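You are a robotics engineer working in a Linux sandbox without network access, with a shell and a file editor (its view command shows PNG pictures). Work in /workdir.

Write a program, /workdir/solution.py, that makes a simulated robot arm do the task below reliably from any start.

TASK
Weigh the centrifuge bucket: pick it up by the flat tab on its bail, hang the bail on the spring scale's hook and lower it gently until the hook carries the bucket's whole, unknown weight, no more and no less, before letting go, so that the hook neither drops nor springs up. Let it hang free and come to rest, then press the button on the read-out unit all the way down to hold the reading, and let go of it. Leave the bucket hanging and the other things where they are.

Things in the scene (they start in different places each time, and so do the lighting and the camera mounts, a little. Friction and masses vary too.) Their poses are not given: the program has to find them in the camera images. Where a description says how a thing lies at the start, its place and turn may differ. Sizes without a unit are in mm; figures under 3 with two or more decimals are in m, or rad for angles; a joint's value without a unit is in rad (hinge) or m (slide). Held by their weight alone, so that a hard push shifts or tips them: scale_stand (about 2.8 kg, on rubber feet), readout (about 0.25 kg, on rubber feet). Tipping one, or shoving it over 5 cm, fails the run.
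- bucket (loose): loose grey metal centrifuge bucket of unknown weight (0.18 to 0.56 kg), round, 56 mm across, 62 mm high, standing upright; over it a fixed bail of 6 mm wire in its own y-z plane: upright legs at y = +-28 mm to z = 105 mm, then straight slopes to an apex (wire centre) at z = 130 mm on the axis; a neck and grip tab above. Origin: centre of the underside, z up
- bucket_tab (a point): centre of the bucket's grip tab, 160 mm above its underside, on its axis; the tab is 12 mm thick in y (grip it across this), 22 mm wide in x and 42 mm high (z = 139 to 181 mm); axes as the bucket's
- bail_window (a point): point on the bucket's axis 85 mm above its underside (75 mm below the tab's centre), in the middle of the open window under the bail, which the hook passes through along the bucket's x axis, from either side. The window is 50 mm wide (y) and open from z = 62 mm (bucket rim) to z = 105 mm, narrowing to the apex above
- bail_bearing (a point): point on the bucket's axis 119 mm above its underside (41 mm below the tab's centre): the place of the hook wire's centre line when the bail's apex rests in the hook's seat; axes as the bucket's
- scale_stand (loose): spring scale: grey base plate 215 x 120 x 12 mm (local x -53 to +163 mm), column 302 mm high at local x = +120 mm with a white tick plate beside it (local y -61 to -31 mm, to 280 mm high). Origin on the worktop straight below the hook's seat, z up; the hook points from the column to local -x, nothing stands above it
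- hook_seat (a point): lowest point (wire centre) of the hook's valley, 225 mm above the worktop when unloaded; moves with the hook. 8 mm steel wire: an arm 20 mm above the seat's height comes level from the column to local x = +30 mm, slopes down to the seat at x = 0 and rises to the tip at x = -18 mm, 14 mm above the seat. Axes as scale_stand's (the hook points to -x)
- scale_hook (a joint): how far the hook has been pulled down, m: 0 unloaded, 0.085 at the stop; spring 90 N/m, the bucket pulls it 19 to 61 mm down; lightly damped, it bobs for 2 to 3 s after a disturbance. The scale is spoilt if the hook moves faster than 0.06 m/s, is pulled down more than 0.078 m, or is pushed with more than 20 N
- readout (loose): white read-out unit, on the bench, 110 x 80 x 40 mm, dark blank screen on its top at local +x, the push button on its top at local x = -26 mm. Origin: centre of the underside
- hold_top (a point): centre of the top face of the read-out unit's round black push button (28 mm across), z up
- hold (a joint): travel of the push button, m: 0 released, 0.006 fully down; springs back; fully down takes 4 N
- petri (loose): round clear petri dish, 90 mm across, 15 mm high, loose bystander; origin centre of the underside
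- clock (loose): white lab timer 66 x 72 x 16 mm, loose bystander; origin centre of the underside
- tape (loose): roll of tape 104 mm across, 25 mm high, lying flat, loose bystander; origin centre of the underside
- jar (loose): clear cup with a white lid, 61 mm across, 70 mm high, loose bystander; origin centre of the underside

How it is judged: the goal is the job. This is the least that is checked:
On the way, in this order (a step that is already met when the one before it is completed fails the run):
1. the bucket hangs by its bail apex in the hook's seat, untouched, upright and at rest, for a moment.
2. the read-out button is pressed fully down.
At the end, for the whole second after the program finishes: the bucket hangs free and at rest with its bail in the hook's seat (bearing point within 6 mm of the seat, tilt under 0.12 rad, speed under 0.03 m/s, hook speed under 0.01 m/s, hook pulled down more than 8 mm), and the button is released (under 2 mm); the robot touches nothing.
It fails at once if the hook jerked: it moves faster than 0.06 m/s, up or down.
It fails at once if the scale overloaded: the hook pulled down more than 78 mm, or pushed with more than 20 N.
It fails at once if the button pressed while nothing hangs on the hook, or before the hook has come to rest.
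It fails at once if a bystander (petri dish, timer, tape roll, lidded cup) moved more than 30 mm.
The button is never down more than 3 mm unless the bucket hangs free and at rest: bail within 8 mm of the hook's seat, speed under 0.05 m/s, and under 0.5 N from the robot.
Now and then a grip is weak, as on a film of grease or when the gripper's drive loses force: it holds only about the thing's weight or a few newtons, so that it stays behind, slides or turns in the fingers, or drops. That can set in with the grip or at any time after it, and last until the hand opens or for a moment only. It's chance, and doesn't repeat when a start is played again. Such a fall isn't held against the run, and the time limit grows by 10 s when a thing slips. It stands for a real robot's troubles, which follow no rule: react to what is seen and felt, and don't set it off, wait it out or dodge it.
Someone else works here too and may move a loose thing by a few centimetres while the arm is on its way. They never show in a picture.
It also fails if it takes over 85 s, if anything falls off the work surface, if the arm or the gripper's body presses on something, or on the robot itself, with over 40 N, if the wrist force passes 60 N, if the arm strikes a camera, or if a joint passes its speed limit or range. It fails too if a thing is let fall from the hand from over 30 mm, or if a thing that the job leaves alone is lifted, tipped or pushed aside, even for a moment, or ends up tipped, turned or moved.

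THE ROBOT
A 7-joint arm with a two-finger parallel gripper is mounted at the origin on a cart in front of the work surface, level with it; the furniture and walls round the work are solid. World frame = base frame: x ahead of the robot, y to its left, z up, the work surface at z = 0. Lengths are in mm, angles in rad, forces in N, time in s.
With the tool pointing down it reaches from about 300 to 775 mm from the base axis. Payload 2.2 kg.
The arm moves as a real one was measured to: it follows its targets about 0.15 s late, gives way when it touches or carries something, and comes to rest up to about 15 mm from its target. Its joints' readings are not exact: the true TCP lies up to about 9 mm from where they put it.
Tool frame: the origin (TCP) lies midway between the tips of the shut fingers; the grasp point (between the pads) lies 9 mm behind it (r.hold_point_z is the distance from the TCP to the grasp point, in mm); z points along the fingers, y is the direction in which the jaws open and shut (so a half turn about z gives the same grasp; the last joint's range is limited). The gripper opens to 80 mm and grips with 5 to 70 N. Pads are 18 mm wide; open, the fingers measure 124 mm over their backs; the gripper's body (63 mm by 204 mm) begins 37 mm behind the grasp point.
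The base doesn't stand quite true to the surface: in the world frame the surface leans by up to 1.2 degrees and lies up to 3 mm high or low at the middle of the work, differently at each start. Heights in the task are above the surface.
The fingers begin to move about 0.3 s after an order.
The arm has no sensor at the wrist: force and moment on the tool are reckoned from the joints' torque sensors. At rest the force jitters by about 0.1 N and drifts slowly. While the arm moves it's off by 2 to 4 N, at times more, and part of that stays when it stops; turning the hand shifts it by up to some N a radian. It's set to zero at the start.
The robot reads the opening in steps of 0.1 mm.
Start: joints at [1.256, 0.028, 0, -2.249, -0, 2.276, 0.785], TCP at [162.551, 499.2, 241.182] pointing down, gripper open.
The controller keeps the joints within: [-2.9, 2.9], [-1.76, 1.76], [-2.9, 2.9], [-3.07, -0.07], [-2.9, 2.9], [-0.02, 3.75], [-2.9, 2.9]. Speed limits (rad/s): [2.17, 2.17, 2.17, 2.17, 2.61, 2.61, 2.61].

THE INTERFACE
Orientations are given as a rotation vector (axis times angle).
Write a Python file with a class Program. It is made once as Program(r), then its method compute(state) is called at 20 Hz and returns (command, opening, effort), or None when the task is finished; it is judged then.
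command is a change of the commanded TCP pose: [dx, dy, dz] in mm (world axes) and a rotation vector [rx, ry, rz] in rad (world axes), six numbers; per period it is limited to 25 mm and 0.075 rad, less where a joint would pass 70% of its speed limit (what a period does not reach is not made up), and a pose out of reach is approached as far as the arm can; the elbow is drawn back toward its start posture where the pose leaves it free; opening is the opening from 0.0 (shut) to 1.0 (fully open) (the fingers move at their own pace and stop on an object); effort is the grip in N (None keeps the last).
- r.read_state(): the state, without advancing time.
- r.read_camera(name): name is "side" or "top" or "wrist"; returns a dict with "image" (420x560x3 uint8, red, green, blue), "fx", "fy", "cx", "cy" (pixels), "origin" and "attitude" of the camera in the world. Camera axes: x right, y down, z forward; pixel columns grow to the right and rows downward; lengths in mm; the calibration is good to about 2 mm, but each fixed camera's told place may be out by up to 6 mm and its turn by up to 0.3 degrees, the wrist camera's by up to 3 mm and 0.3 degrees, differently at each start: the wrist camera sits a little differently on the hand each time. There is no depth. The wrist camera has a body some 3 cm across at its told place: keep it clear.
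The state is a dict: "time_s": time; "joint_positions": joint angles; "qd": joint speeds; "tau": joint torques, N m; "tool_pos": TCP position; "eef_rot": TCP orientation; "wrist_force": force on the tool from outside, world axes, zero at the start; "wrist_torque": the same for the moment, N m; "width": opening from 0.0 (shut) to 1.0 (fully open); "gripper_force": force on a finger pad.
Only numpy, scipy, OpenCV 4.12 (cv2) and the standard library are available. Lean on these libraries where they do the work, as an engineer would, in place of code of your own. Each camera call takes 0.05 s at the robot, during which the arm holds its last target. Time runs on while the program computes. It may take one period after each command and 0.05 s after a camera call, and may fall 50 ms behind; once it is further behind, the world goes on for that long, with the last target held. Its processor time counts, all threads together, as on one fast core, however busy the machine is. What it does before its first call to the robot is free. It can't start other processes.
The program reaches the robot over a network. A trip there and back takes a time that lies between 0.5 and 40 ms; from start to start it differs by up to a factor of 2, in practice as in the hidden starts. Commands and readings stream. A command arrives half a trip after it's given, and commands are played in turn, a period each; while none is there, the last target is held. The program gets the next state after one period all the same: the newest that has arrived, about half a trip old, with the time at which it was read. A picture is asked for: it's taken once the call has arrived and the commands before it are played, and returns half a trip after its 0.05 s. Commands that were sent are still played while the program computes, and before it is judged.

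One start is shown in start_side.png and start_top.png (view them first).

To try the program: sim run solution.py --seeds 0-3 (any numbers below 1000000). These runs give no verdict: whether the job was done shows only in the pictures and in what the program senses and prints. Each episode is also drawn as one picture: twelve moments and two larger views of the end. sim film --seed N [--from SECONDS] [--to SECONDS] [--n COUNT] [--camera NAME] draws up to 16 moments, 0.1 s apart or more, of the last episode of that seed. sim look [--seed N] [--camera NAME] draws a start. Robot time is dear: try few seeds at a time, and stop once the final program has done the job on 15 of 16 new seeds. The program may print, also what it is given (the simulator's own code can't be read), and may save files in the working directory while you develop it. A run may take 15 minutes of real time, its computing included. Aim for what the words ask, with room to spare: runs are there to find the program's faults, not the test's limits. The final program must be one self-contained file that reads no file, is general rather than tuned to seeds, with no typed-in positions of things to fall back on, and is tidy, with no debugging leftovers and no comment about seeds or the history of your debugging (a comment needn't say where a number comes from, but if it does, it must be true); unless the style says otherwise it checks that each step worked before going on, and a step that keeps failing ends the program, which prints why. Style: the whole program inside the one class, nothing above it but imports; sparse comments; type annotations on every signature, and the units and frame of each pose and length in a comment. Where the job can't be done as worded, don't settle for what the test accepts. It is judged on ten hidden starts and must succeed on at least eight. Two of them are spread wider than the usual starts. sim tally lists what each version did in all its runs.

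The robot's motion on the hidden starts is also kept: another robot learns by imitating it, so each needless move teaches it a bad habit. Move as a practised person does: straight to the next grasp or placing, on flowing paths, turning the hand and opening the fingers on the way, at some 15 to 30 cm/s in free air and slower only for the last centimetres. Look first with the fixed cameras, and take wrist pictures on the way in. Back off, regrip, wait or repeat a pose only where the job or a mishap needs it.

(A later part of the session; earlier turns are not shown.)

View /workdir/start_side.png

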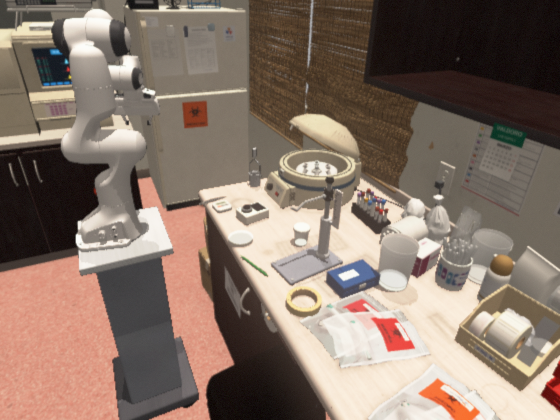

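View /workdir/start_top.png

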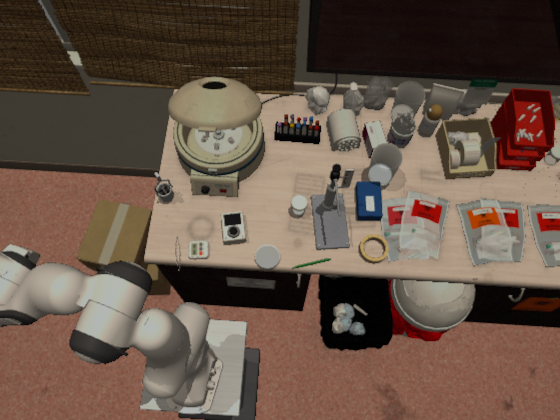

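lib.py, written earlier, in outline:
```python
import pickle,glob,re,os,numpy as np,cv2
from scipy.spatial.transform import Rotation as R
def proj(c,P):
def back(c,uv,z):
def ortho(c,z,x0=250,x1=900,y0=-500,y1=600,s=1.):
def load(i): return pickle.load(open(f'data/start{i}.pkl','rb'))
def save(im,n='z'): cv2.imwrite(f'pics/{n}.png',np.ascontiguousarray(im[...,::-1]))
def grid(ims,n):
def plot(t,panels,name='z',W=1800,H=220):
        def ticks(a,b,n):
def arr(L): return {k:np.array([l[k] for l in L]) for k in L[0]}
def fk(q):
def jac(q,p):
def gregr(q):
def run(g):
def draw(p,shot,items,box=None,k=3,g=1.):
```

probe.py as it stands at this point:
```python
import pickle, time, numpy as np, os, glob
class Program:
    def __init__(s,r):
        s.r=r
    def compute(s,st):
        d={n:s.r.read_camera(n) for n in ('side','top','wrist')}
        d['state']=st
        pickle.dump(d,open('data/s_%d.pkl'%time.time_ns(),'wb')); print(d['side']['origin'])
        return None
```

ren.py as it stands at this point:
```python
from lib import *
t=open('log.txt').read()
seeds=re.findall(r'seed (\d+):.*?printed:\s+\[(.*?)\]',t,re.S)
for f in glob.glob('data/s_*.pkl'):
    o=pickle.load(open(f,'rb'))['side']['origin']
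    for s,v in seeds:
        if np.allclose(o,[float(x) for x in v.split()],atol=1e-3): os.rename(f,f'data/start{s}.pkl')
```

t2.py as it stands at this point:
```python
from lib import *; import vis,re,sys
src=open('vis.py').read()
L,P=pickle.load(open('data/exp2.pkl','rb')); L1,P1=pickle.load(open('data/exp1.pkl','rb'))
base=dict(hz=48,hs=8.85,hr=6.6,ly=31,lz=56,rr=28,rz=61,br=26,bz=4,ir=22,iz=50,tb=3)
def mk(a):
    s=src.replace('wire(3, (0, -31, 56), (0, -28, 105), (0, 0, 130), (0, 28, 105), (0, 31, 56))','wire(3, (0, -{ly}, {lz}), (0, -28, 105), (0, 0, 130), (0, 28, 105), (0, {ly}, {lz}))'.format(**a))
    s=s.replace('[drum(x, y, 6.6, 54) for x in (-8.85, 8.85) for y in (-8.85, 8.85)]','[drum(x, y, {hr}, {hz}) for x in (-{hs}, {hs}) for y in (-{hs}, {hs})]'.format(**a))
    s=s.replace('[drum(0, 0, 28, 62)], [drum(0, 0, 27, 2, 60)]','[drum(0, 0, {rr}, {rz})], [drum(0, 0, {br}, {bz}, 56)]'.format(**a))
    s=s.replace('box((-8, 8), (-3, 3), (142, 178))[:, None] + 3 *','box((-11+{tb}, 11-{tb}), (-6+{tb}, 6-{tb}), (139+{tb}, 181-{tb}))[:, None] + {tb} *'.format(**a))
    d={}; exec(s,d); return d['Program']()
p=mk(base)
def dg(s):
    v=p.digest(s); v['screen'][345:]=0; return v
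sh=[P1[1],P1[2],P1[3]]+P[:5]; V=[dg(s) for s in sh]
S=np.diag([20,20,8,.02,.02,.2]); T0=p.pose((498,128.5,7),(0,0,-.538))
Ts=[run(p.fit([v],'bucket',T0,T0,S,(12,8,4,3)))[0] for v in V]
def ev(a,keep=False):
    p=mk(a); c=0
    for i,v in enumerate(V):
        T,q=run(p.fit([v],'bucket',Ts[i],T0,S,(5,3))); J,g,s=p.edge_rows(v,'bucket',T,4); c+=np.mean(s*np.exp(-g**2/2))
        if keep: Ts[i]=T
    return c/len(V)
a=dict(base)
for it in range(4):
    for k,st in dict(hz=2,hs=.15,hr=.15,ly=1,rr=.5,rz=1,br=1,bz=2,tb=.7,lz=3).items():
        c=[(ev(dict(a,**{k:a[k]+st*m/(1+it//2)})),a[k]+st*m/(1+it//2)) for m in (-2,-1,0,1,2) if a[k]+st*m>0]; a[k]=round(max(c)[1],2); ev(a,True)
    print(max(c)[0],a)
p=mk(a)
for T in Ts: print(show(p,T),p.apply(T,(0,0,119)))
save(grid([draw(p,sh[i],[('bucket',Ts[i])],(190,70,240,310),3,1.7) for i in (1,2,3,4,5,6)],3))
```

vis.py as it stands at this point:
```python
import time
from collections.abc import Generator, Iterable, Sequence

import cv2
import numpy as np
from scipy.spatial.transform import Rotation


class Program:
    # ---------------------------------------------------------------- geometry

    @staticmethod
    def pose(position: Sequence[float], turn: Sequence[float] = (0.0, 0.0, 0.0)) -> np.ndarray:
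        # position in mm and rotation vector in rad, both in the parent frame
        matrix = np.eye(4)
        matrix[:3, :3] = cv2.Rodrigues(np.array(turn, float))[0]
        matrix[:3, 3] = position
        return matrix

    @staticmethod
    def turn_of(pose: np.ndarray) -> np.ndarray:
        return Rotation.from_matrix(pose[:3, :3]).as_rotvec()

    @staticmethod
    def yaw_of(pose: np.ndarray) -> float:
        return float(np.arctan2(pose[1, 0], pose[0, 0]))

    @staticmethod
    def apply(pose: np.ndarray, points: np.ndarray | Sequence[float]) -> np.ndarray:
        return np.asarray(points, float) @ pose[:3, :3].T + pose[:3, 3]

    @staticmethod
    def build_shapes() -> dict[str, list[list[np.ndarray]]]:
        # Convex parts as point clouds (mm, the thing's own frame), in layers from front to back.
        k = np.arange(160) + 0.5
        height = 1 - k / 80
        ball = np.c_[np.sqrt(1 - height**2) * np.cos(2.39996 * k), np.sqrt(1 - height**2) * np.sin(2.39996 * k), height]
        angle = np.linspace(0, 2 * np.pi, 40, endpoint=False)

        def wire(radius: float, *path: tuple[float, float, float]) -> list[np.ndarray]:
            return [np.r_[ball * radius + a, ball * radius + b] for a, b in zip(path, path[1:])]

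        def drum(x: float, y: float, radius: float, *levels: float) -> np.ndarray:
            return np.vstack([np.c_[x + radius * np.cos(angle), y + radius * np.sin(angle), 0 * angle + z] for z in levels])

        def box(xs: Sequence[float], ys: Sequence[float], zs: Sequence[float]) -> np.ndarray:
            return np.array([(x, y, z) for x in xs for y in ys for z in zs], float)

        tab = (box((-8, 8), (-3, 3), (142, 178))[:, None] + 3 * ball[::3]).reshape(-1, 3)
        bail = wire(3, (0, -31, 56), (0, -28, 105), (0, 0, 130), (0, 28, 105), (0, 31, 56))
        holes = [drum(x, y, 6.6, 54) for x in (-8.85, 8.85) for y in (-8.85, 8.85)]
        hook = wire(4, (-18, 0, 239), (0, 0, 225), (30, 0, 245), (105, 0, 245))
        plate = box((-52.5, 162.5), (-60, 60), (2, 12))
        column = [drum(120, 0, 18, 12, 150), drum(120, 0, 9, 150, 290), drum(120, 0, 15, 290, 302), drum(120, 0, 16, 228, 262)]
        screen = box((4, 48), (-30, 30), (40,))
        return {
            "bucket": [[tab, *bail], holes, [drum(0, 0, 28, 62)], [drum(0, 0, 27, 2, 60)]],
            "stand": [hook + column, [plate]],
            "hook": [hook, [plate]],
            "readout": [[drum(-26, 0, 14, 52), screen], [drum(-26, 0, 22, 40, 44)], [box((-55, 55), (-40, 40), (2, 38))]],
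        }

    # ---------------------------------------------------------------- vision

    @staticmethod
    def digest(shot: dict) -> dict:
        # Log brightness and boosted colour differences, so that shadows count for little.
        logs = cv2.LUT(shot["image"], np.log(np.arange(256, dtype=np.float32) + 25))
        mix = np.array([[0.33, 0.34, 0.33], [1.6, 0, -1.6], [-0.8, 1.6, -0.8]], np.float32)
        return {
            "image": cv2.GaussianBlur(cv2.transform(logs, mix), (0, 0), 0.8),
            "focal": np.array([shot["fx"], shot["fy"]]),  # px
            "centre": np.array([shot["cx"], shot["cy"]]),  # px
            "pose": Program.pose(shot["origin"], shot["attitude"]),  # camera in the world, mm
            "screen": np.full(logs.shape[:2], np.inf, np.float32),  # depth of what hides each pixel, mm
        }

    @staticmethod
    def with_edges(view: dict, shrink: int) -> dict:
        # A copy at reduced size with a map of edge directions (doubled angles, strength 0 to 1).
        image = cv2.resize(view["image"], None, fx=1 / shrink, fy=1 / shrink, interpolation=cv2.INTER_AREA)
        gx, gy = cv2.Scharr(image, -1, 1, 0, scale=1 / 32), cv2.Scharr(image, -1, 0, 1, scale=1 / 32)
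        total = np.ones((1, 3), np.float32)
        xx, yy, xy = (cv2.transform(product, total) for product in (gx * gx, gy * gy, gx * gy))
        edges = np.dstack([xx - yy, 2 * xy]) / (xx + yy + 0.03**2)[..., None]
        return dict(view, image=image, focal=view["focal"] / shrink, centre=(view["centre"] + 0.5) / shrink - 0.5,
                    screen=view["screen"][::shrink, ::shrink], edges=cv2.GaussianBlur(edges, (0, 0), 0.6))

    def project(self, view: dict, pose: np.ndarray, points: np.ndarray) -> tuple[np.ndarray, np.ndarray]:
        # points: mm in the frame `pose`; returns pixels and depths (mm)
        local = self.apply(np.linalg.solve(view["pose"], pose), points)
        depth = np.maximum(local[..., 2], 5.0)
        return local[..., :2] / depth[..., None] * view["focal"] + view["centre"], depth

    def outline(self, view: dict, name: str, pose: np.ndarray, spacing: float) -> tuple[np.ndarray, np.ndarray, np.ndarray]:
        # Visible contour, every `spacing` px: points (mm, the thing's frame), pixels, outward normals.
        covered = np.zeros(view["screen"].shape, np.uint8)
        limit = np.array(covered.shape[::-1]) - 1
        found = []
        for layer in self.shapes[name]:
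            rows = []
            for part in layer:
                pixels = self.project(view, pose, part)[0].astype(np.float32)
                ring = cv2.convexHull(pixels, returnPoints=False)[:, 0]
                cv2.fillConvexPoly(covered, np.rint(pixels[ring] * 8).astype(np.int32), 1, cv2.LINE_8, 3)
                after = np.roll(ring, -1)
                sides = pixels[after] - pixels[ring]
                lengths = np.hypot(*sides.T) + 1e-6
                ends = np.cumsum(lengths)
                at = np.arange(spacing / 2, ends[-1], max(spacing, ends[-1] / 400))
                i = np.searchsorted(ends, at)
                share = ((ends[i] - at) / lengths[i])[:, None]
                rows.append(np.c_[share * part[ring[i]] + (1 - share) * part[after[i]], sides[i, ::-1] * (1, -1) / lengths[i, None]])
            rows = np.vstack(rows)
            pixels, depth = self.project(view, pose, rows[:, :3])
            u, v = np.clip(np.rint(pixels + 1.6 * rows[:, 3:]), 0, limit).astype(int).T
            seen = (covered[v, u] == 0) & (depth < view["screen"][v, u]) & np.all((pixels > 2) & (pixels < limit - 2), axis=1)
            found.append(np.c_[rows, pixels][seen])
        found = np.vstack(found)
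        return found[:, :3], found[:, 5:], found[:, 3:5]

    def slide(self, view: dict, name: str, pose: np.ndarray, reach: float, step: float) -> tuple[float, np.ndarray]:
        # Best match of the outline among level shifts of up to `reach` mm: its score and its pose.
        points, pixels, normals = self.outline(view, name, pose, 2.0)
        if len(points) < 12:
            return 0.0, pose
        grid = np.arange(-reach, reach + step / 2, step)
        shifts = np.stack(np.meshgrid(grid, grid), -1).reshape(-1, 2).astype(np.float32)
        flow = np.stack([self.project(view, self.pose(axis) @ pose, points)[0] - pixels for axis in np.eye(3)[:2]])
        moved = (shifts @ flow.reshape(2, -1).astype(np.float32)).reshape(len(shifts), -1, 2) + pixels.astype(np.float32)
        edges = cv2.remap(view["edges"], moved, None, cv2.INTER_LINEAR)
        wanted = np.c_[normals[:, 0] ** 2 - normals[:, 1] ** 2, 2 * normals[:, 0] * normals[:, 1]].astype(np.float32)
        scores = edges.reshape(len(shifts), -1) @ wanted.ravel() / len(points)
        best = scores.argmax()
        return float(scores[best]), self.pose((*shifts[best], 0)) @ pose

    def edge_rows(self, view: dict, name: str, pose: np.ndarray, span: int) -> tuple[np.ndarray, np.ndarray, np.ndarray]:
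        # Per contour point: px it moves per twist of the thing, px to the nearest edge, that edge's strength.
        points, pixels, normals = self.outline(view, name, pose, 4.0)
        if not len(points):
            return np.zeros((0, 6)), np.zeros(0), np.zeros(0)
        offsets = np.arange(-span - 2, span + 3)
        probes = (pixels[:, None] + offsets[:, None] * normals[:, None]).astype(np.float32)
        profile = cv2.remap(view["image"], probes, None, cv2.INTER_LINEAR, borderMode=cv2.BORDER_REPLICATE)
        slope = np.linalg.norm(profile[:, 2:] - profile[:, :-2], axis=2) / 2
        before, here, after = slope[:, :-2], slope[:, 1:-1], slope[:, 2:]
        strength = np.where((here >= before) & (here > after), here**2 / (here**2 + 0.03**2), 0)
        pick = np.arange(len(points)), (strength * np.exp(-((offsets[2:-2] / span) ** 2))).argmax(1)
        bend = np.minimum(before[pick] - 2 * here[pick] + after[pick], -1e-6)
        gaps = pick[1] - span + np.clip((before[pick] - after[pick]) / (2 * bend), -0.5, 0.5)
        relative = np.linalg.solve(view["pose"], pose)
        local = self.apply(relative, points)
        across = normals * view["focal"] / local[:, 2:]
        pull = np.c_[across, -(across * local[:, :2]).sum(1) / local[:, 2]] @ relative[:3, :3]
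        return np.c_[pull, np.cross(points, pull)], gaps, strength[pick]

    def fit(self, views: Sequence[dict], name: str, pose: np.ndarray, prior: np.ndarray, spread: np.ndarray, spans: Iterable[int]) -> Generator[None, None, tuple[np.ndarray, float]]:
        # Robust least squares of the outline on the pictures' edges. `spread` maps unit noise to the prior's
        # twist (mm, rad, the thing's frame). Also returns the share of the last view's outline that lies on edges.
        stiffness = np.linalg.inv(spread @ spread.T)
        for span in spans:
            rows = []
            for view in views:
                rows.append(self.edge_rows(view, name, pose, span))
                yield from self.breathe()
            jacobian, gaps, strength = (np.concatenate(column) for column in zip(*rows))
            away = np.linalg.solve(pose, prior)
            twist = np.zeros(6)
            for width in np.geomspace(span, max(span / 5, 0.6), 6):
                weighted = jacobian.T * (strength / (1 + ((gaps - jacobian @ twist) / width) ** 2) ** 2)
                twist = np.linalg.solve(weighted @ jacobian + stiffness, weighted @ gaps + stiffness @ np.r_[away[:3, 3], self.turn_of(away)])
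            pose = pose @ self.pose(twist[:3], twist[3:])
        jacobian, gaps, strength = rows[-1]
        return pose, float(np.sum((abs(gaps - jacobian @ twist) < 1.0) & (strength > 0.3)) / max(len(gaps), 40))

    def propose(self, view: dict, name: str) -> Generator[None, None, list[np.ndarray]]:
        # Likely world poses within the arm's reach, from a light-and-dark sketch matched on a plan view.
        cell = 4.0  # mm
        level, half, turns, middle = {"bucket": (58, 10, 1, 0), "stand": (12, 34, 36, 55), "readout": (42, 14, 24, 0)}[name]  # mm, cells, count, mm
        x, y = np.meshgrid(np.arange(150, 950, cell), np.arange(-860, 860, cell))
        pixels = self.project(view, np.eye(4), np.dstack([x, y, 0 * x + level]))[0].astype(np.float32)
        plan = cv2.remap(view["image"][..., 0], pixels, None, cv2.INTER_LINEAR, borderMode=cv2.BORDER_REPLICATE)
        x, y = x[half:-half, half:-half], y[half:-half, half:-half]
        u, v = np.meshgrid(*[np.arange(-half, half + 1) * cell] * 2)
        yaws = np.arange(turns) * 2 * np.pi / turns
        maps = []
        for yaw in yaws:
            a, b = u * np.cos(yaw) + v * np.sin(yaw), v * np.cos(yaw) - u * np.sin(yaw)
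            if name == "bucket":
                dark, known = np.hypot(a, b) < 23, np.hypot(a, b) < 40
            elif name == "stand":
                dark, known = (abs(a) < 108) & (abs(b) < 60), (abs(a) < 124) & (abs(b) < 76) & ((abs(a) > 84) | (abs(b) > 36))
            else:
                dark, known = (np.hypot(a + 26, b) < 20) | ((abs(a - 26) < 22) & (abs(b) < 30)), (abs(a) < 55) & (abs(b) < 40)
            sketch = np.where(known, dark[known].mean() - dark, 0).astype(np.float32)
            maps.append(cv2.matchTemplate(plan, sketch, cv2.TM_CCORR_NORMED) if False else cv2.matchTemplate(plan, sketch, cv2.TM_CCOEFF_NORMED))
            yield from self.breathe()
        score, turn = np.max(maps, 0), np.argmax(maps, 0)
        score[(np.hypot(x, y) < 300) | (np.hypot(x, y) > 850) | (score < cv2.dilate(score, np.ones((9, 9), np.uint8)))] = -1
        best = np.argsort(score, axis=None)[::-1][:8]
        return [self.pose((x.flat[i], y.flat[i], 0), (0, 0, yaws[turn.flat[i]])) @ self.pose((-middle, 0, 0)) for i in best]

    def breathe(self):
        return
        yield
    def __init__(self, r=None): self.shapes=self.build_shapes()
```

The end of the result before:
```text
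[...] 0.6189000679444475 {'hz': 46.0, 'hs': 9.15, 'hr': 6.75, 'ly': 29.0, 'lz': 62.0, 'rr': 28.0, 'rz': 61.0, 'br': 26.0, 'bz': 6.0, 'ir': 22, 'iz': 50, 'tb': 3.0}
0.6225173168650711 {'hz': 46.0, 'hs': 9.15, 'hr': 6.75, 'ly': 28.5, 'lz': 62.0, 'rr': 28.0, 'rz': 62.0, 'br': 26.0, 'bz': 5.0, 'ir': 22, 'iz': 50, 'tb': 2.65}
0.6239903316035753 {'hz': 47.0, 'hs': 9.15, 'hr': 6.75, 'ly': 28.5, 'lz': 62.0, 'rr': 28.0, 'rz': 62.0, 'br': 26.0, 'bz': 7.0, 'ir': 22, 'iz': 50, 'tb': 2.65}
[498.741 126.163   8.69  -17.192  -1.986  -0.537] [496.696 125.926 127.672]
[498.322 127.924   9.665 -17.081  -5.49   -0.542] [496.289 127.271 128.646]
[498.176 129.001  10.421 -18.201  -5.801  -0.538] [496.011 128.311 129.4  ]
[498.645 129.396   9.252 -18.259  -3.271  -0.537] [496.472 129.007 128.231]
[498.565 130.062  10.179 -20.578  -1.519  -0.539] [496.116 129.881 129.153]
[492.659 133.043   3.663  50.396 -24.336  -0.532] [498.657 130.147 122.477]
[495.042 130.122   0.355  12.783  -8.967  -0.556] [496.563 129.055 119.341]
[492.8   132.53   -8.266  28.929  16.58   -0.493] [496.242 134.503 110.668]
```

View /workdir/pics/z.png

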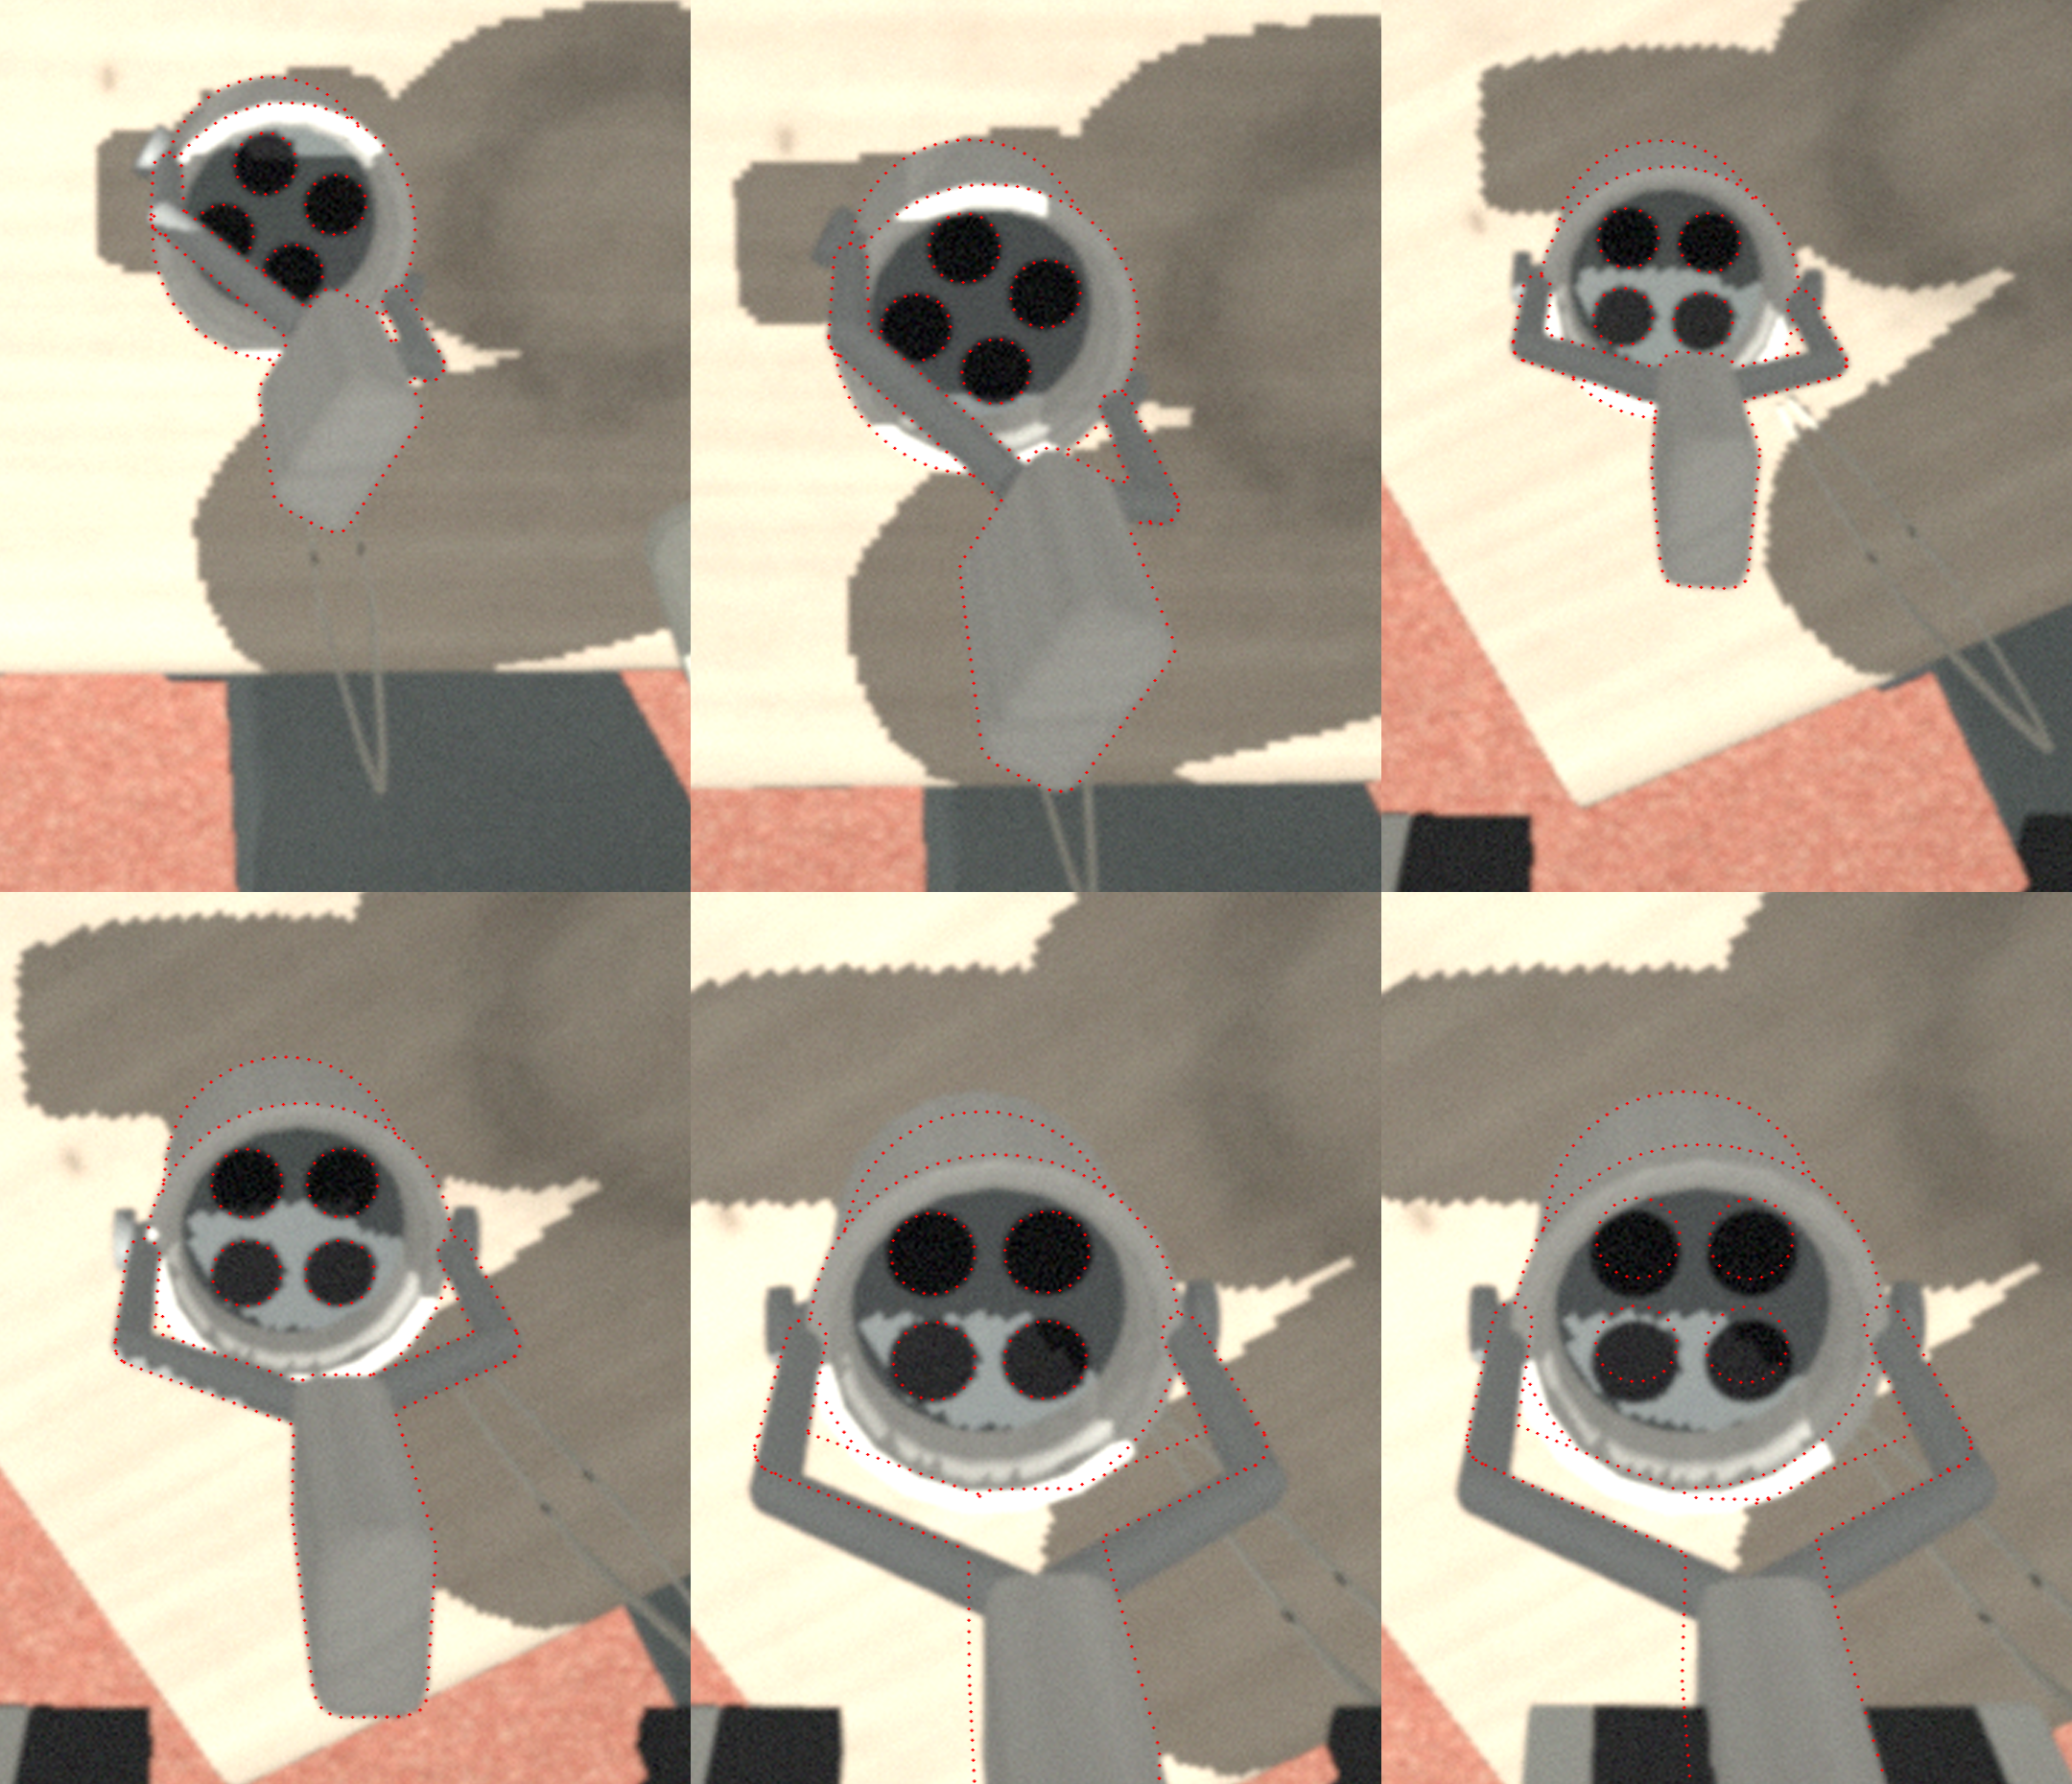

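```bash
cd /workdir; sed -i 's/T0=p.pose((498,128.5,7),(0,0,-.538))$/T0=p.pose((498.5,129.5,10),(0,-.018,0))@p.pose((0,0,0),(0,0,-.538))/; s/(12,8,4,3)))\[0\]/(6,4,3)))[0]/; s/hz=48,hs=8.85,hr=6.6,ly=31,lz=56,rr=28,rz=61/hz=46,hs=9.15,hr=6.75,ly=28,lz=60,rr=28,rz=62/; s/P\[:5\]/P[:4]/' t2.py; python3 t2.py
python3 - <<'E'
s=open('vis.py').read()
s=s.replace('(0, -31, 56)','(0, -28, 60)').replace('(0, 31, 56)','(0, 28, 60)').replace('drum(x, y, 6.6, 54) for x in (-8.85, 8.85) for y in (-8.85, 8.85)','drum(x, y, 6.75, 46.5) for x in (-9.15, 9.15) for y in (-9.15, 9.15)').replace('drum(0, 0, 27, 2, 60)','drum(0, 0, 26, 5, 56)')
s=s.replace("cv2.matchTemplate(plan, sketch, cv2.TM_CCORR_NORMED) if False else ","")
s=s.replace('''    def breathe''','''    def survey(self, views: Sequence[dict], name: str, guesses: Sequence[np.ndarray], yaws: Sequence[float], reach: float, step: float) -> Generator[None, None, tuple[float, np.ndarray]]:
        # The guess, turned (rad) and shifted (mm), that suits all views best; each view may shift it its own way.
        best = (-1.0, guesses[0])
        for guess in guesses:
            for yaw in yaws:
                matches = [self.slide(view, name, guess @ self.pose((0, 0, 0), (0, 0, yaw)), reach, step) for view in views]
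                best = max(best, (float(np.mean([score for score, _ in matches])), matches[0][1]), key=lambda match: match[0])
                yield from self.breathe()
        return best

    def breathe''')
open('vis.py','w').write(s)
E
cat > t3.py <<'E'
from lib import *; from vis import Program; import time
cv2.setNumThreads(1)
p=Program(); ims=[]
for i in range(24):
    d=load(i); t=time.time(); V=[p.with_edges(p.digest(d[n]),1) for n in ('top','side')]; out=[]; msg=''
    for n,y1,y2 in (('bucket',np.arange(2)*np.pi/2,np.arange(12)*np.pi/12),('stand',[0],np.linspace(-.12,.12,7)),('readout',[0],np.linspace(-.15,.15,5))):
        G=run(p.propose(V[0],n)); r=[run(p.survey(V,n,[g],y1,15,3)) for g in G]; o=np.argsort([-a[0] for a in r])
        s,T=run(p.survey(V,n,[r[o[0]][1]],y2,15,2.5)); out.append((n,T))
        far=[a[0] for a in r if np.linalg.norm(a[1][:3,3]-T[:3,3])>40 or (n!='bucket' and a[1][:3,0]@T[:3,0]<.5)]
        msg+=' | %s #%d %.2f/%.2f>%.2f (%d %d %.2f)'%(n,o[0],r[o[0]][0],max(far+[0]),s,T[0,3],T[1,3],p.yaw_of(T))
    print(i,'%.2f'%(time.time()-t),msg)
    c=proj(d['top'],out[0][1][:3,3]+[0,0,90]); c2=proj(d['side'],out[0][1][:3,3]+[0,0,90])
    ims.append(np.hstack([draw(p,d['top'],out,(int(c[0])-20,int(c[1])-25,40,50),5),draw(p,d['side'],out,(int(c2[0])-15,int(c2[1])-25,30,50),5)]))
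save(grid(ims,6))
E
python3 t3.py
```

View /workdir/pics/z.png

```text
0.7455611183127159 {'hz': 46.0, 'hs': 9.15, 'hr': 6.75, 'ly': 29.0, 'lz': 60.0, 'rr': 28.0, 'rz': 61.0, 'br': 26.0, 'bz': 4.0, 'ir': 22, 'iz': 50, 'tb': 3.0}
0.7457176084048219 {'hz': 46.0, 'hs': 9.15, 'hr': 6.75, 'ly': 29.0, 'lz': 60.0, 'rr': 28.0, 'rz': 61.0, 'br': 26.0, 'bz': 4.0, 'ir': 22, 'iz': 50, 'tb': 3.0}
0.7576001428598131 {'hz': 46.0, 'hs': 9.08, 'hr': 6.75, 'ly': 28.5, 'lz': 61.5, 'rr': 28.0, 'rz': 61.0, 'br': 26.0, 'bz': 5.0, 'ir': 22, 'iz': 50, 'tb': 3.0}
0.7583729779922609 {'hz': 46.0, 'hs': 9.08, 'hr': 6.75, 'ly': 28.5, 'lz': 61.5, 'rr': 28.0, 'rz': 61.0, 'br': 26.0, 'bz': 4.0, 'ir': 22, 'iz': 50, 'tb': 2.65}
[498.771 126.056   9.179 -17.246  -0.846  -0.538] [496.719 125.955 128.162]
[498.081 127.824  10.035 -14.714  -4.649  -0.541] [496.33  127.271 129.021]
[497.82  128.904  10.914 -14.086  -4.913  -0.538] [496.143 128.319 129.9  ]
[498.388 129.471   9.787 -14.997  -4.339  -0.537] [496.603 128.954 128.772]
[498.16  130.193  10.689 -15.364  -3.386  -0.537] [496.332 129.79  129.674]
[497.876 131.306  11.228 -14.213  -4.614  -0.536] [496.185 130.757 130.214]
[497.151 130.058  11.114 -14.378  -6.064  -0.542] [495.44  129.336 130.099]
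0 0.36  | bucket #5 0.28/0.25>0.35 (502 135 2.62) | stand #0 0.50/0.13>0.56 (596 -352 0.39) | readout #0 0.63/0.27>0.66 (548 -119 -0.19)
1 0.31  | bucket #6 0.40/0.21>0.45 (538 168 0.26) | stand #0 0.27/0.13>0.31 (665 -305 3.06) | readout #0 0.60/0.23>0.67 (496 -35 -0.11)
2 0.33  | bucket #3 0.26/0.18>0.26 (526 -94 0.00) | stand #1 0.36/0.13>0.37 (686 -320 3.01) | readout #0 0.62/0.27>0.64 (510 -80 -0.19)
3 0.29  | bucket #4 0.35/0.19>0.39 (554 157 2.09) | stand #1 0.60/0.12>0.63 (551 -347 0.13) | readout #0 0.67/0.28>0.70 (517 -147 0.07)
4 0.30  | bucket #0 0.20/0.19>0.20 (605 37 2.88) | stand #5 0.48/0.12>0.63 (531 -367 0.05) | readout #0 0.60/0.27>0.69 (594 -175 -0.11)
5 0.35  | bucket #0 0.20/0.18>0.21 (613 37 3.14) | stand #0 0.57/0.13>0.63 (498 -362 0.48) | readout #0 0.67/0.30>0.68 (554 136 0.86)
6 0.36  | bucket #4 0.23/0.19>0.41 (515 -114 1.83) | stand #1 0.61/0.14>0.64 (556 -388 0.31) | readout #0 0.66/0.30>0.65 (538 156 0.52)
7 0.46  | bucket #4 0.44/0.26>0.50 (475 -28 -1.83) | stand #1 0.54/0.14>0.58 (657 -299 0.13) | readout #0 0.62/0.26>0.68 (547 -147 -0.37)
8 0.47  | bucket #6 0.30/0.21>0.42 (535 -3 0.79) | stand #1 0.51/0.11>0.64 (481 -420 0.09) | readout #0 0.54/0.20>0.59 (542 162 -0.19)
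9 0.45  | bucket #5 0.30/0.22>0.34 (501 -13 -1.83) | stand #1 0.62/0.10>0.66 (516 -359 0.21) | readout #0 0.58/0.30>0.61 (507 153 -0.60)
10 0.44  | bucket #5 0.31/0.19>0.38 (618 154 0.52) | stand #0 0.33/0.20>0.37 (676 -424 2.83) | readout #0 0.59/0.23>0.62 (550 -224 -0.60)
11 0.45  | bucket #1 0.40/0.20>0.45 (526 -24 -1.83) | stand #1 0.28/0.13>0.30 (742 -292 2.79) | readout #0 0.61/0.29>0.62 (501 -172 0.00)
12 0.44  | bucket #4 0.43/0.23>0.44 (502 28 1.57) | stand #2 0.34/0.11>0.35 (669 -298 2.66) | readout #0 0.68/0.25>0.69 (474 -107 -0.34)
13 0.44  | bucket #3 0.44/0.22>0.48 (530 -216 1.83) | stand #1 0.58/0.20>0.58 (564 -335 0.35) | readout #0 0.61/0.31>0.64 (529 33 -0.07)
14 0.44  | bucket #4 0.43/0.16>0.43 (442 -11 1.83) | stand #0 0.35/0.18>0.34 (675 -391 2.93) | readout #0 0.56/0.24>0.56 (554 176 0.00)
15 0.44  | bucket #5 0.19/0.17>0.18 (507 69 0.26) | stand #0 0.34/0.11>0.35 (632 -368 2.75) | readout #0 0.67/0.23>0.67 (494 72 0.26)
16 0.39  | bucket #0 0.18/0.17>0.21 (606 34 2.88) | stand #5 0.13/0.11>0.15 (650 -606 3.09) | readout #0 0.68/0.24>0.73 (518 -240 0.15)
17 0.39  | bucket #5 0.35/0.19>0.47 (530 -127 -2.36) | stand #3 0.30/0.13>0.35 (687 -390 3.10) | readout #0 0.62/0.31>0.65 (494 8 -0.45)
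18 0.34  | bucket #2 0.34/0.21>0.42 (502 -9 -1.83) | stand #0 0.32/0.11>0.38 (584 -389 2.75) | readout #0 0.53/0.25>0.56 (557 151 0.67)
19 0.33  | bucket #4 0.39/0.22>0.50 (510 -171 -2.09) | stand #0 0.34/0.12>0.38 (740 -318 3.06) | readout #0 0.65/0.27>0.65 (498 124 0.00)
20 0.49  | bucket #2 0.36/0.20>0.42 (474 -187 -2.09) | stand #1 0.62/0.13>0.64 (554 -406 0.21) | readout #0 0.57/0.21>0.59 (513 3 -0.34)
21 0.51  | bucket #3 0.18/0.16>0.19 (624 49 1.57) | stand #0 0.32/0.19>0.32 (687 -336 3.14) | readout #0 0.61/0.23>0.64 (630 -160 -0.19)
22 0.53  | bucket #4 0.40/0.21>0.51 (531 -95 -2.09) | stand #1 0.30/0.14>0.33 (671 -363 2.93) | readout #0 0.69/0.21>0.69 (466 24 -0.79)
23 0.54  | bucket #1 0.35/0.19>0.43 (529 19 -2.36) | stand #1 0.37/0.11>0.38 (671 -423 2.79) | readout #0 0.53/0.37>0.62 (574 -175 0.11)
```

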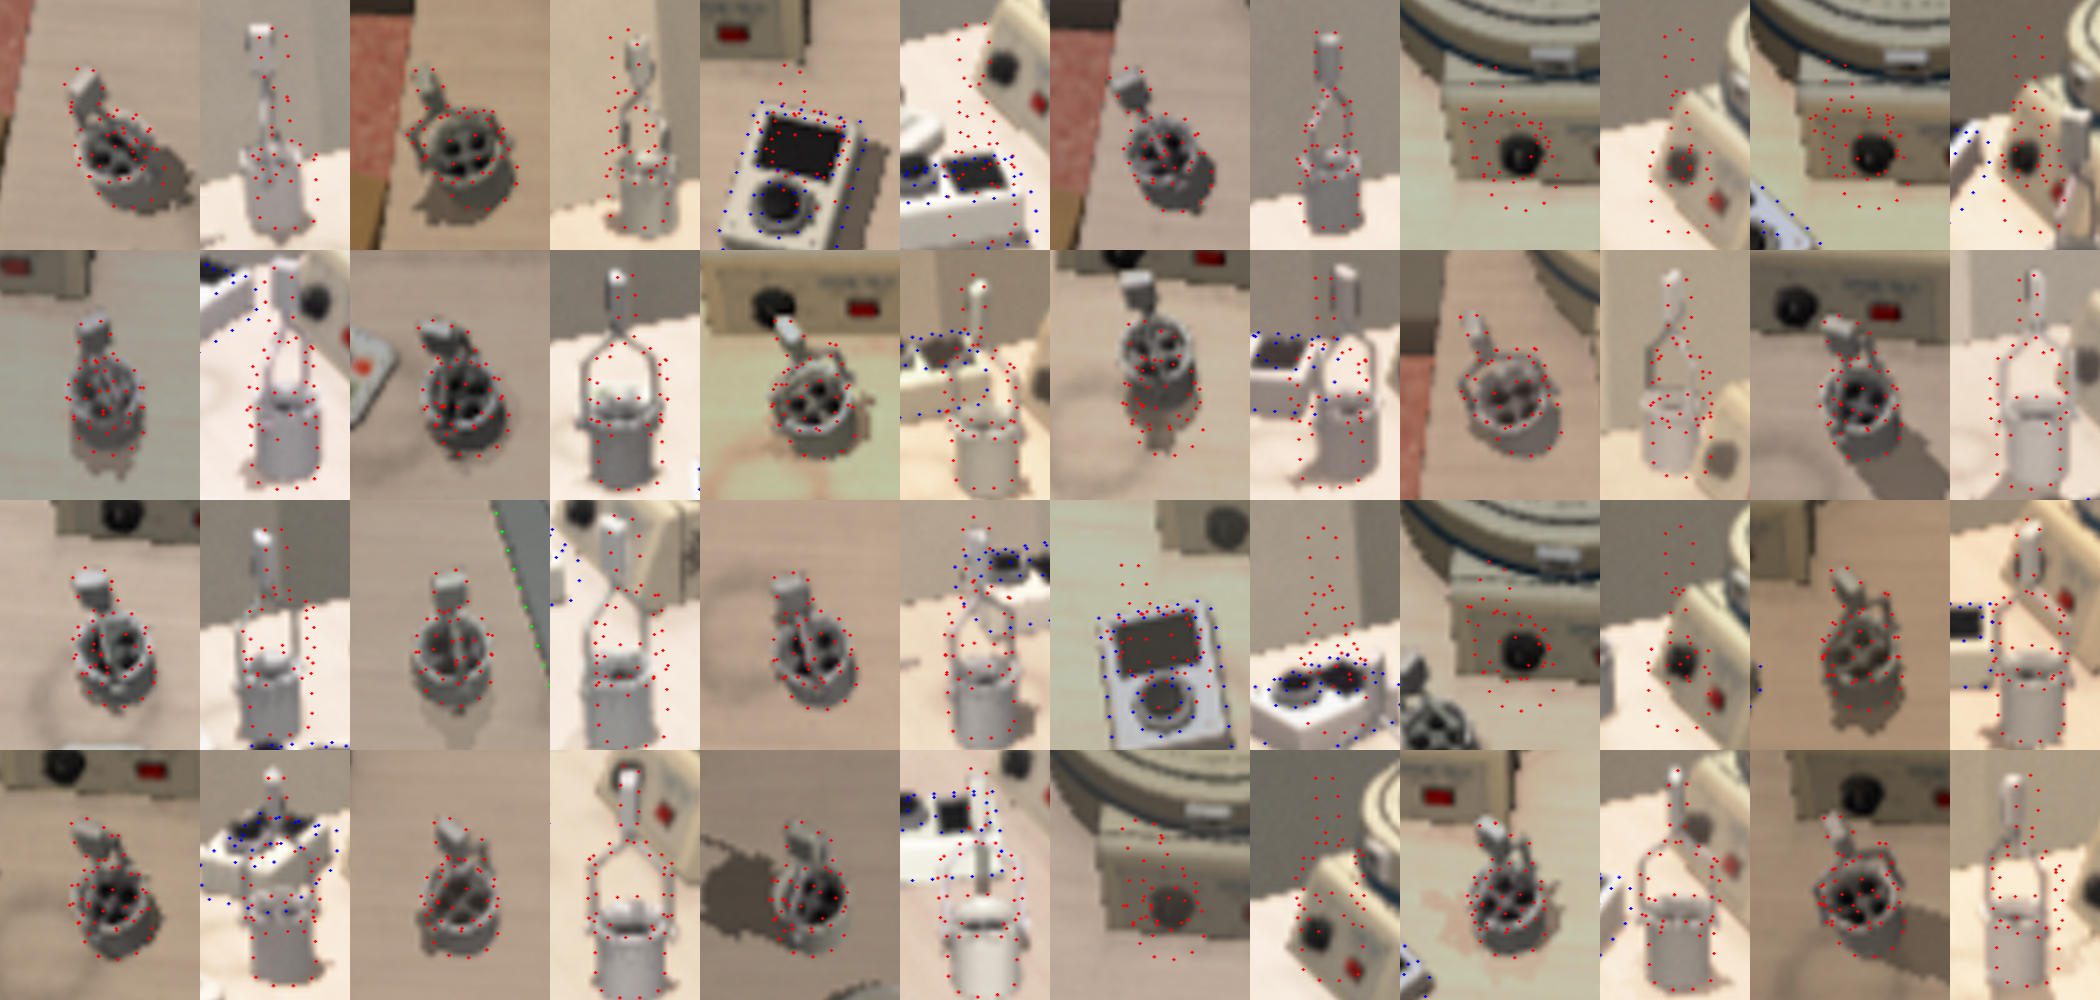

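```bash
cd /workdir; python3 - <<'E'
s=open('vis.py').read()
s=s.replace('drum(x, y, 6.75, 46.5) for x in (-9.15, 9.15) for y in (-9.15, 9.15)','drum(x, y, 6.75, 46) for x in (-9.1, 9.1) for y in (-9.1, 9.1)').replace('drum(0, 0, 28, 62)','drum(0, 0, 28, 61)').replace('drum(0, 0, 26, 5, 56)','drum(0, 0, 26, 4, 56)')
open('vis.py','w').write(s)
E
sed -i 's/--seeds 0-23//' probe.py; sim run probe.py --seeds 24-47 > log.txt; python3 ren.py
cat > t4.py <<'E'
from lib import *; from vis import Program; import time
cv2.setNumThreads(1)
p=Program(); GT={}
for i in range(48):
    d=load(i); V=[p.with_edges(p.digest(d[n]),1) for n in ('top','side')]
    G=[p.pose((x,y,0)) for x in range(420,620,30) for y in range(-270,220,30)]
    r=sorted([run(p.survey(V,'bucket',[g],np.arange(3)*np.pi/3,21,3)) for g in G],key=lambda a:-a[0])
    sb,B=run(p.survey(V,'bucket',[r[0][1]],np.arange(12)*np.pi/12,15,2.5))
    G=[p.pose((x,y,0)) for x in range(480,700,60) for y in range(-450,-250,60)]
    ss,S=run(p.survey(V,'stand',G,np.arange(-.6,.61,.08),40,4))
    GT[i]=(B,S); print(i,round(sb,2),show(p,B)[[0,1,5]],round(ss,2),show(p,S)[[0,1,5]])
pickle.dump(GT,open('data/gt.pkl','wb'))
E
python3 t4.py
cat > t5.py <<'E'
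from lib import *; from vis import Program
p=Program(); GT=pickle.load(open('data/gt.pkl','rb')); V=[p.digest(load(i)['top']) for i in range(48)]
def rank(name,mix,eps,r1=23,r2=40):
  out=[]
  for i,view in enumerate(V):
    cell=4.; level,half,turns,middle={"bucket": (45, 11, 1, 0), "stand": (12, 34, 18, 55)}[name]
    x, y = np.meshgrid(np.arange(150, 950, cell), np.arange(-860, 860, cell))
    px=p.project(view, np.eye(4), np.dstack([x, y, 0 * x + level]))[0].astype(np.float32)
    plan=cv2.remap(view['image'],px,None,1,borderMode=1)@np.float32(mix)
    x, y = x[half:-half, half:-half], y[half:-half, half:-half]
    u, v = np.meshgrid(*[np.arange(-half, half + 1) * cell] * 2); maps=[]
    for yaw in np.arange(turns)*np.pi/turns:
        a, b = u * np.cos(yaw) + v * np.sin(yaw), v * np.cos(yaw) - u * np.sin(yaw)
        if name == "bucket": dark, known = np.hypot(a, b) < r1, np.hypot(a, b) < r2
        else: dark, known = (abs(a) < 108) & (abs(b) < 60), (abs(a) < 124) & (abs(b) < 76) & ((abs(a) > 84) | (abs(b) > 36))
        sk=np.where(known, dark[known].mean() - dark, 0).astype(np.float32)
        maps.append(cv2.matchTemplate(plan,sk,eps))
    sc=np.max(maps,0); sc[(np.hypot(x, y) < 300) | (np.hypot(x, y) > 850) | (sc < cv2.dilate(sc, np.ones((9, 9), np.uint8)))] = -1
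    b=np.argsort(sc,axis=None)[::-1][:60]; g=p.apply(GT[i][name=='stand'],(middle,0,0))
    k=np.nonzero(np.hypot(x.flat[b]-g[0],y.flat[b]-g[1])<14)[0]; out.append(int(k[0]) if len(k) else 99)
  return out
for n in ('bucket','stand'):
  for mix in ((1,0,0),(1,1,0),(1,2,0),(0,1,0)):
    for m in (cv2.TM_CCOEFF_NORMED,cv2.TM_CCOEFF):
      for r in ((23,40),(29,44)) if n=='bucket' else ((0,0),):
        o=rank(n,mix,m,*r); print(n,mix,m,r,np.median(o),sorted(o)[-8:])
E
python3 t5.py
```

```text
0 0.3 [ 519.    -120.5     -2.094] 0.55 [ 596.   -354.      0.44]
1 0.45 [539.5   170.5     0.262] 0.63 [ 560.   -294.     -0.12]
2 0.36 [545.5   188.     -2.618] 0.62 [ 576.   -310.     -0.12]
3 0.38 [555.    156.      2.356] 0.64 [ 552.   -346.      0.12]
4 0.42 [440.5   179.      1.571] 0.62 [ 532.   -366.      0.04]
5 0.42 [ 572.5   -141.       2.094] 0.61 [ 500.   -358.      0.44]
6 0.43 [ 519.    -111.       2.094] 0.62 [ 556.   -386.      0.28]
7 0.49 [477.    -27.      1.309] 0.59 [ 656.   -298.      0.12]
8 0.43 [534.     -3.     -2.356] 0.62 [ 480.   -422.      0.12]
9 0.39 [537.     -3.      2.094] 0.66 [ 516.  -358.     0.2]
10 0.37 [615.5   155.5     0.262] 0.63 [ 572.   -394.     -0.28]
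11 0.46 [525.    -24.      1.309] 0.57 [ 636.   -254.     -0.36]
12 0.46 [501.     27.     -1.309] 0.6 [ 572.   -246.     -0.52]
13 0.5 [ 528.5   -216.      -1.309] 0.58 [ 564.   -338.      0.36]
14 0.46 [443.5   -12.     -1.309] 0.66 [ 568.  -366.    -0.2]
15 0.42 [ 456.    -152.5     -2.356] 0.62 [ 528.   -330.     -0.36]
16 0.4 [533.5    80.5     2.618] 0.63 [ 588.   -366.      0.12]
17 0.47 [ 530.5   -126.      -2.356] 0.65 [ 576.   -390.     -0.04]
18 0.41 [504.     -9.      1.309] 0.63 [ 484.   -342.     -0.44]
19 0.47 [ 510.    -171.       1.047] 0.6 [ 632.   -314.     -0.04]
20 0.39 [ 474.5   -189.       1.047] 0.64 [ 556.  -406.     0.2]
21 0.37 [441.    198.      2.618] 0.62 [ 580.   -342.      0.04]
22 0.5 [534.    -95.5     1.047] 0.6 [ 564.  -342.    -0.2]
23 0.44 [530.5    21.     -2.618] 0.67 [ 564.   -386.     -0.36]
24 0.37 [480.    174.     -2.356] 0.57 [ 616.  -350.    -0.2]
25 0.37 [512.5   134.5    -2.618] 0.59 [ 504.   -322.     -0.12]
26 0.45 [ 510.    -198.       0.262] 0.61 [ 596.   -306.      0.44]
27 0.43 [453.    -12.     -2.356] 0.62 [ 572.  -370.     0.6]
28 0.41 [618.    159.      1.309] 0.63 [ 504.   -322.      0.04]
29 0.41 [477.     51.      1.571] 0.66 [ 492.  -386.     0.2]
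30 0.4 [ 486.    -156.      -1.309] 0.64 [ 528.   -406.     -0.12]
31 0.39 [537.    -27.5     2.094] 0.61 [ 576.   -386.      0.28]
32 0.45 [ 554.    -171.       2.618] 0.55 [ 616.   -310.      0.28]
33 0.39 [566.5  162.     2.88] 0.58 [ 508.   -350.     -0.04]
34 0.45 [ 546.5   -114.       1.047] 0.62 [ 532.   -402.     -0.04]
35 0.43 [ 525.    -213.5     -1.309] 0.66 [ 544.   -402.      0.04]
36 0.42 [534.  27.   0.] 0.62 [ 596.   -358.      0.44]
37 0.44 [429.    30.     2.88] 0.58 [ 640.  -310.    -0.2]
38 0.5 [ 504.    -212.5      1.571] 0.65 [ 572.   -410.      0.04]
39 0.48 [504.5   -39.      1.309] 0.61 [ 600.   -342.      0.04]
40 0.44 [444.    -63.      1.309] 0.62 [ 556.  -290.    -0.2]
41 0.4 [ 389.   -157.5    -2.88] 0.61 [ 584.   -354.     -0.04]
42 0.41 [ 594.    -153.       2.618] 0.7 [ 572.   -434.      0.04]
43 0.38 [489.5   107.     -2.618] 0.66 [ 532.   -390.      0.04]
44 0.38 [560.5   146.5     2.356] 0.57 [ 580.   -286.      0.12]
45 0.42 [ 593.5   -167.5      1.309] 0.65 [ 504.   -466.      0.44]
46 0.46 [564.5  135.     2.88] 0.59 [ 508.   -386.     -0.04]
47 0.37 [525.     47.5     2.618] 0.66 [ 596.   -354.     -0.12]
bucket (1, 0, 0) 5 (23, 40) 4.0 [14, 20, 26, 26, 99, 99, 99, 99]
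bucket (1, 0, 0) 5 (29, 44) 2.0 [99, 99, 99, 99, 99, 99, 99, 99]
bucket (1, 0, 0) 4 (23, 40) 21.0 [31, 34, 34, 35, 37, 99, 99, 99]
bucket (1, 0, 0) 4 (29, 44) 19.0 [99, 99, 99, 99, 99, 99, 99, 99]
bucket (1, 1, 0) 5 (23, 40) 5.5 [14, 15, 21, 25, 99, 99, 99, 99]
bucket (1, 1, 0) 5 (29, 44) 2.0 [5, 5, 6, 6, 7, 99, 99, 99]
bucket (1, 1, 0) 4 (23, 40) 18.5 [27, 29, 30, 31, 99, 99, 99, 99]
bucket (1, 1, 0) 4 (29, 44) 12.0 [15, 16, 17, 22, 99, 99, 99, 99]
bucket (1, 2, 0) 5 (23, 40) 5.5 [35, 99, 99, 99, 99, 99, 99, 99]
bucket (1, 2, 0) 5 (29, 44) 1.0 [3, 3, 3, 3, 4, 5, 7, 99]
bucket (1, 2, 0) 4 (23, 40) 18.0 [26, 28, 29, 99, 99, 99, 99, 99]
bucket (1, 2, 0) 4 (29, 44) 13.0 [16, 16, 16, 16, 17, 99, 99, 99]
bucket (0, 1, 0) 5 (23, 40) 21.5 [99, 99, 99, 99, 99, 99, 99, 99]
bucket (0, 1, 0) 5 (29, 44) 2.0 [4, 5, 10, 11, 13, 99, 99, 99]
bucket (0, 1, 0) 4 (23, 40) 56.0 [99, 99, 99, 99, 99, 99, 99, 99]
bucket (0, 1, 0) 4 (29, 44) 23.5 [34, 41, 41, 54, 57, 99, 99, 99]
stand (1, 0, 0) 5 (0, 0) 1.0 [5, 5, 6, 8, 11, 14, 99, 99]
stand (1, 0, 0) 4 (0, 0) 19.0 [40, 41, 41, 51, 51, 57, 99, 99]
stand (1, 1, 0) 5 (0, 0) 0.0 [0, 0, 0, 3, 4, 5, 8, 99]
stand (1, 1, 0) 4 (0, 0) 7.0 [8, 10, 10, 11, 12, 12, 13, 15]
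stand (1, 2, 0) 5 (0, 0) 0.0 [0, 0, 1, 2, 5, 5, 11, 99]
stand (1, 2, 0) 4 (0, 0) 5.0 [9, 9, 9, 11, 11, 11, 12, 12]
stand (0, 1, 0) 5 (0, 0) 0.0 [0, 0, 1, 2, 3, 5, 38, 99]
stand (0, 1, 0) 4 (0, 0) 6.0 [9, 10, 11, 12, 19, 26, 27, 37]
```

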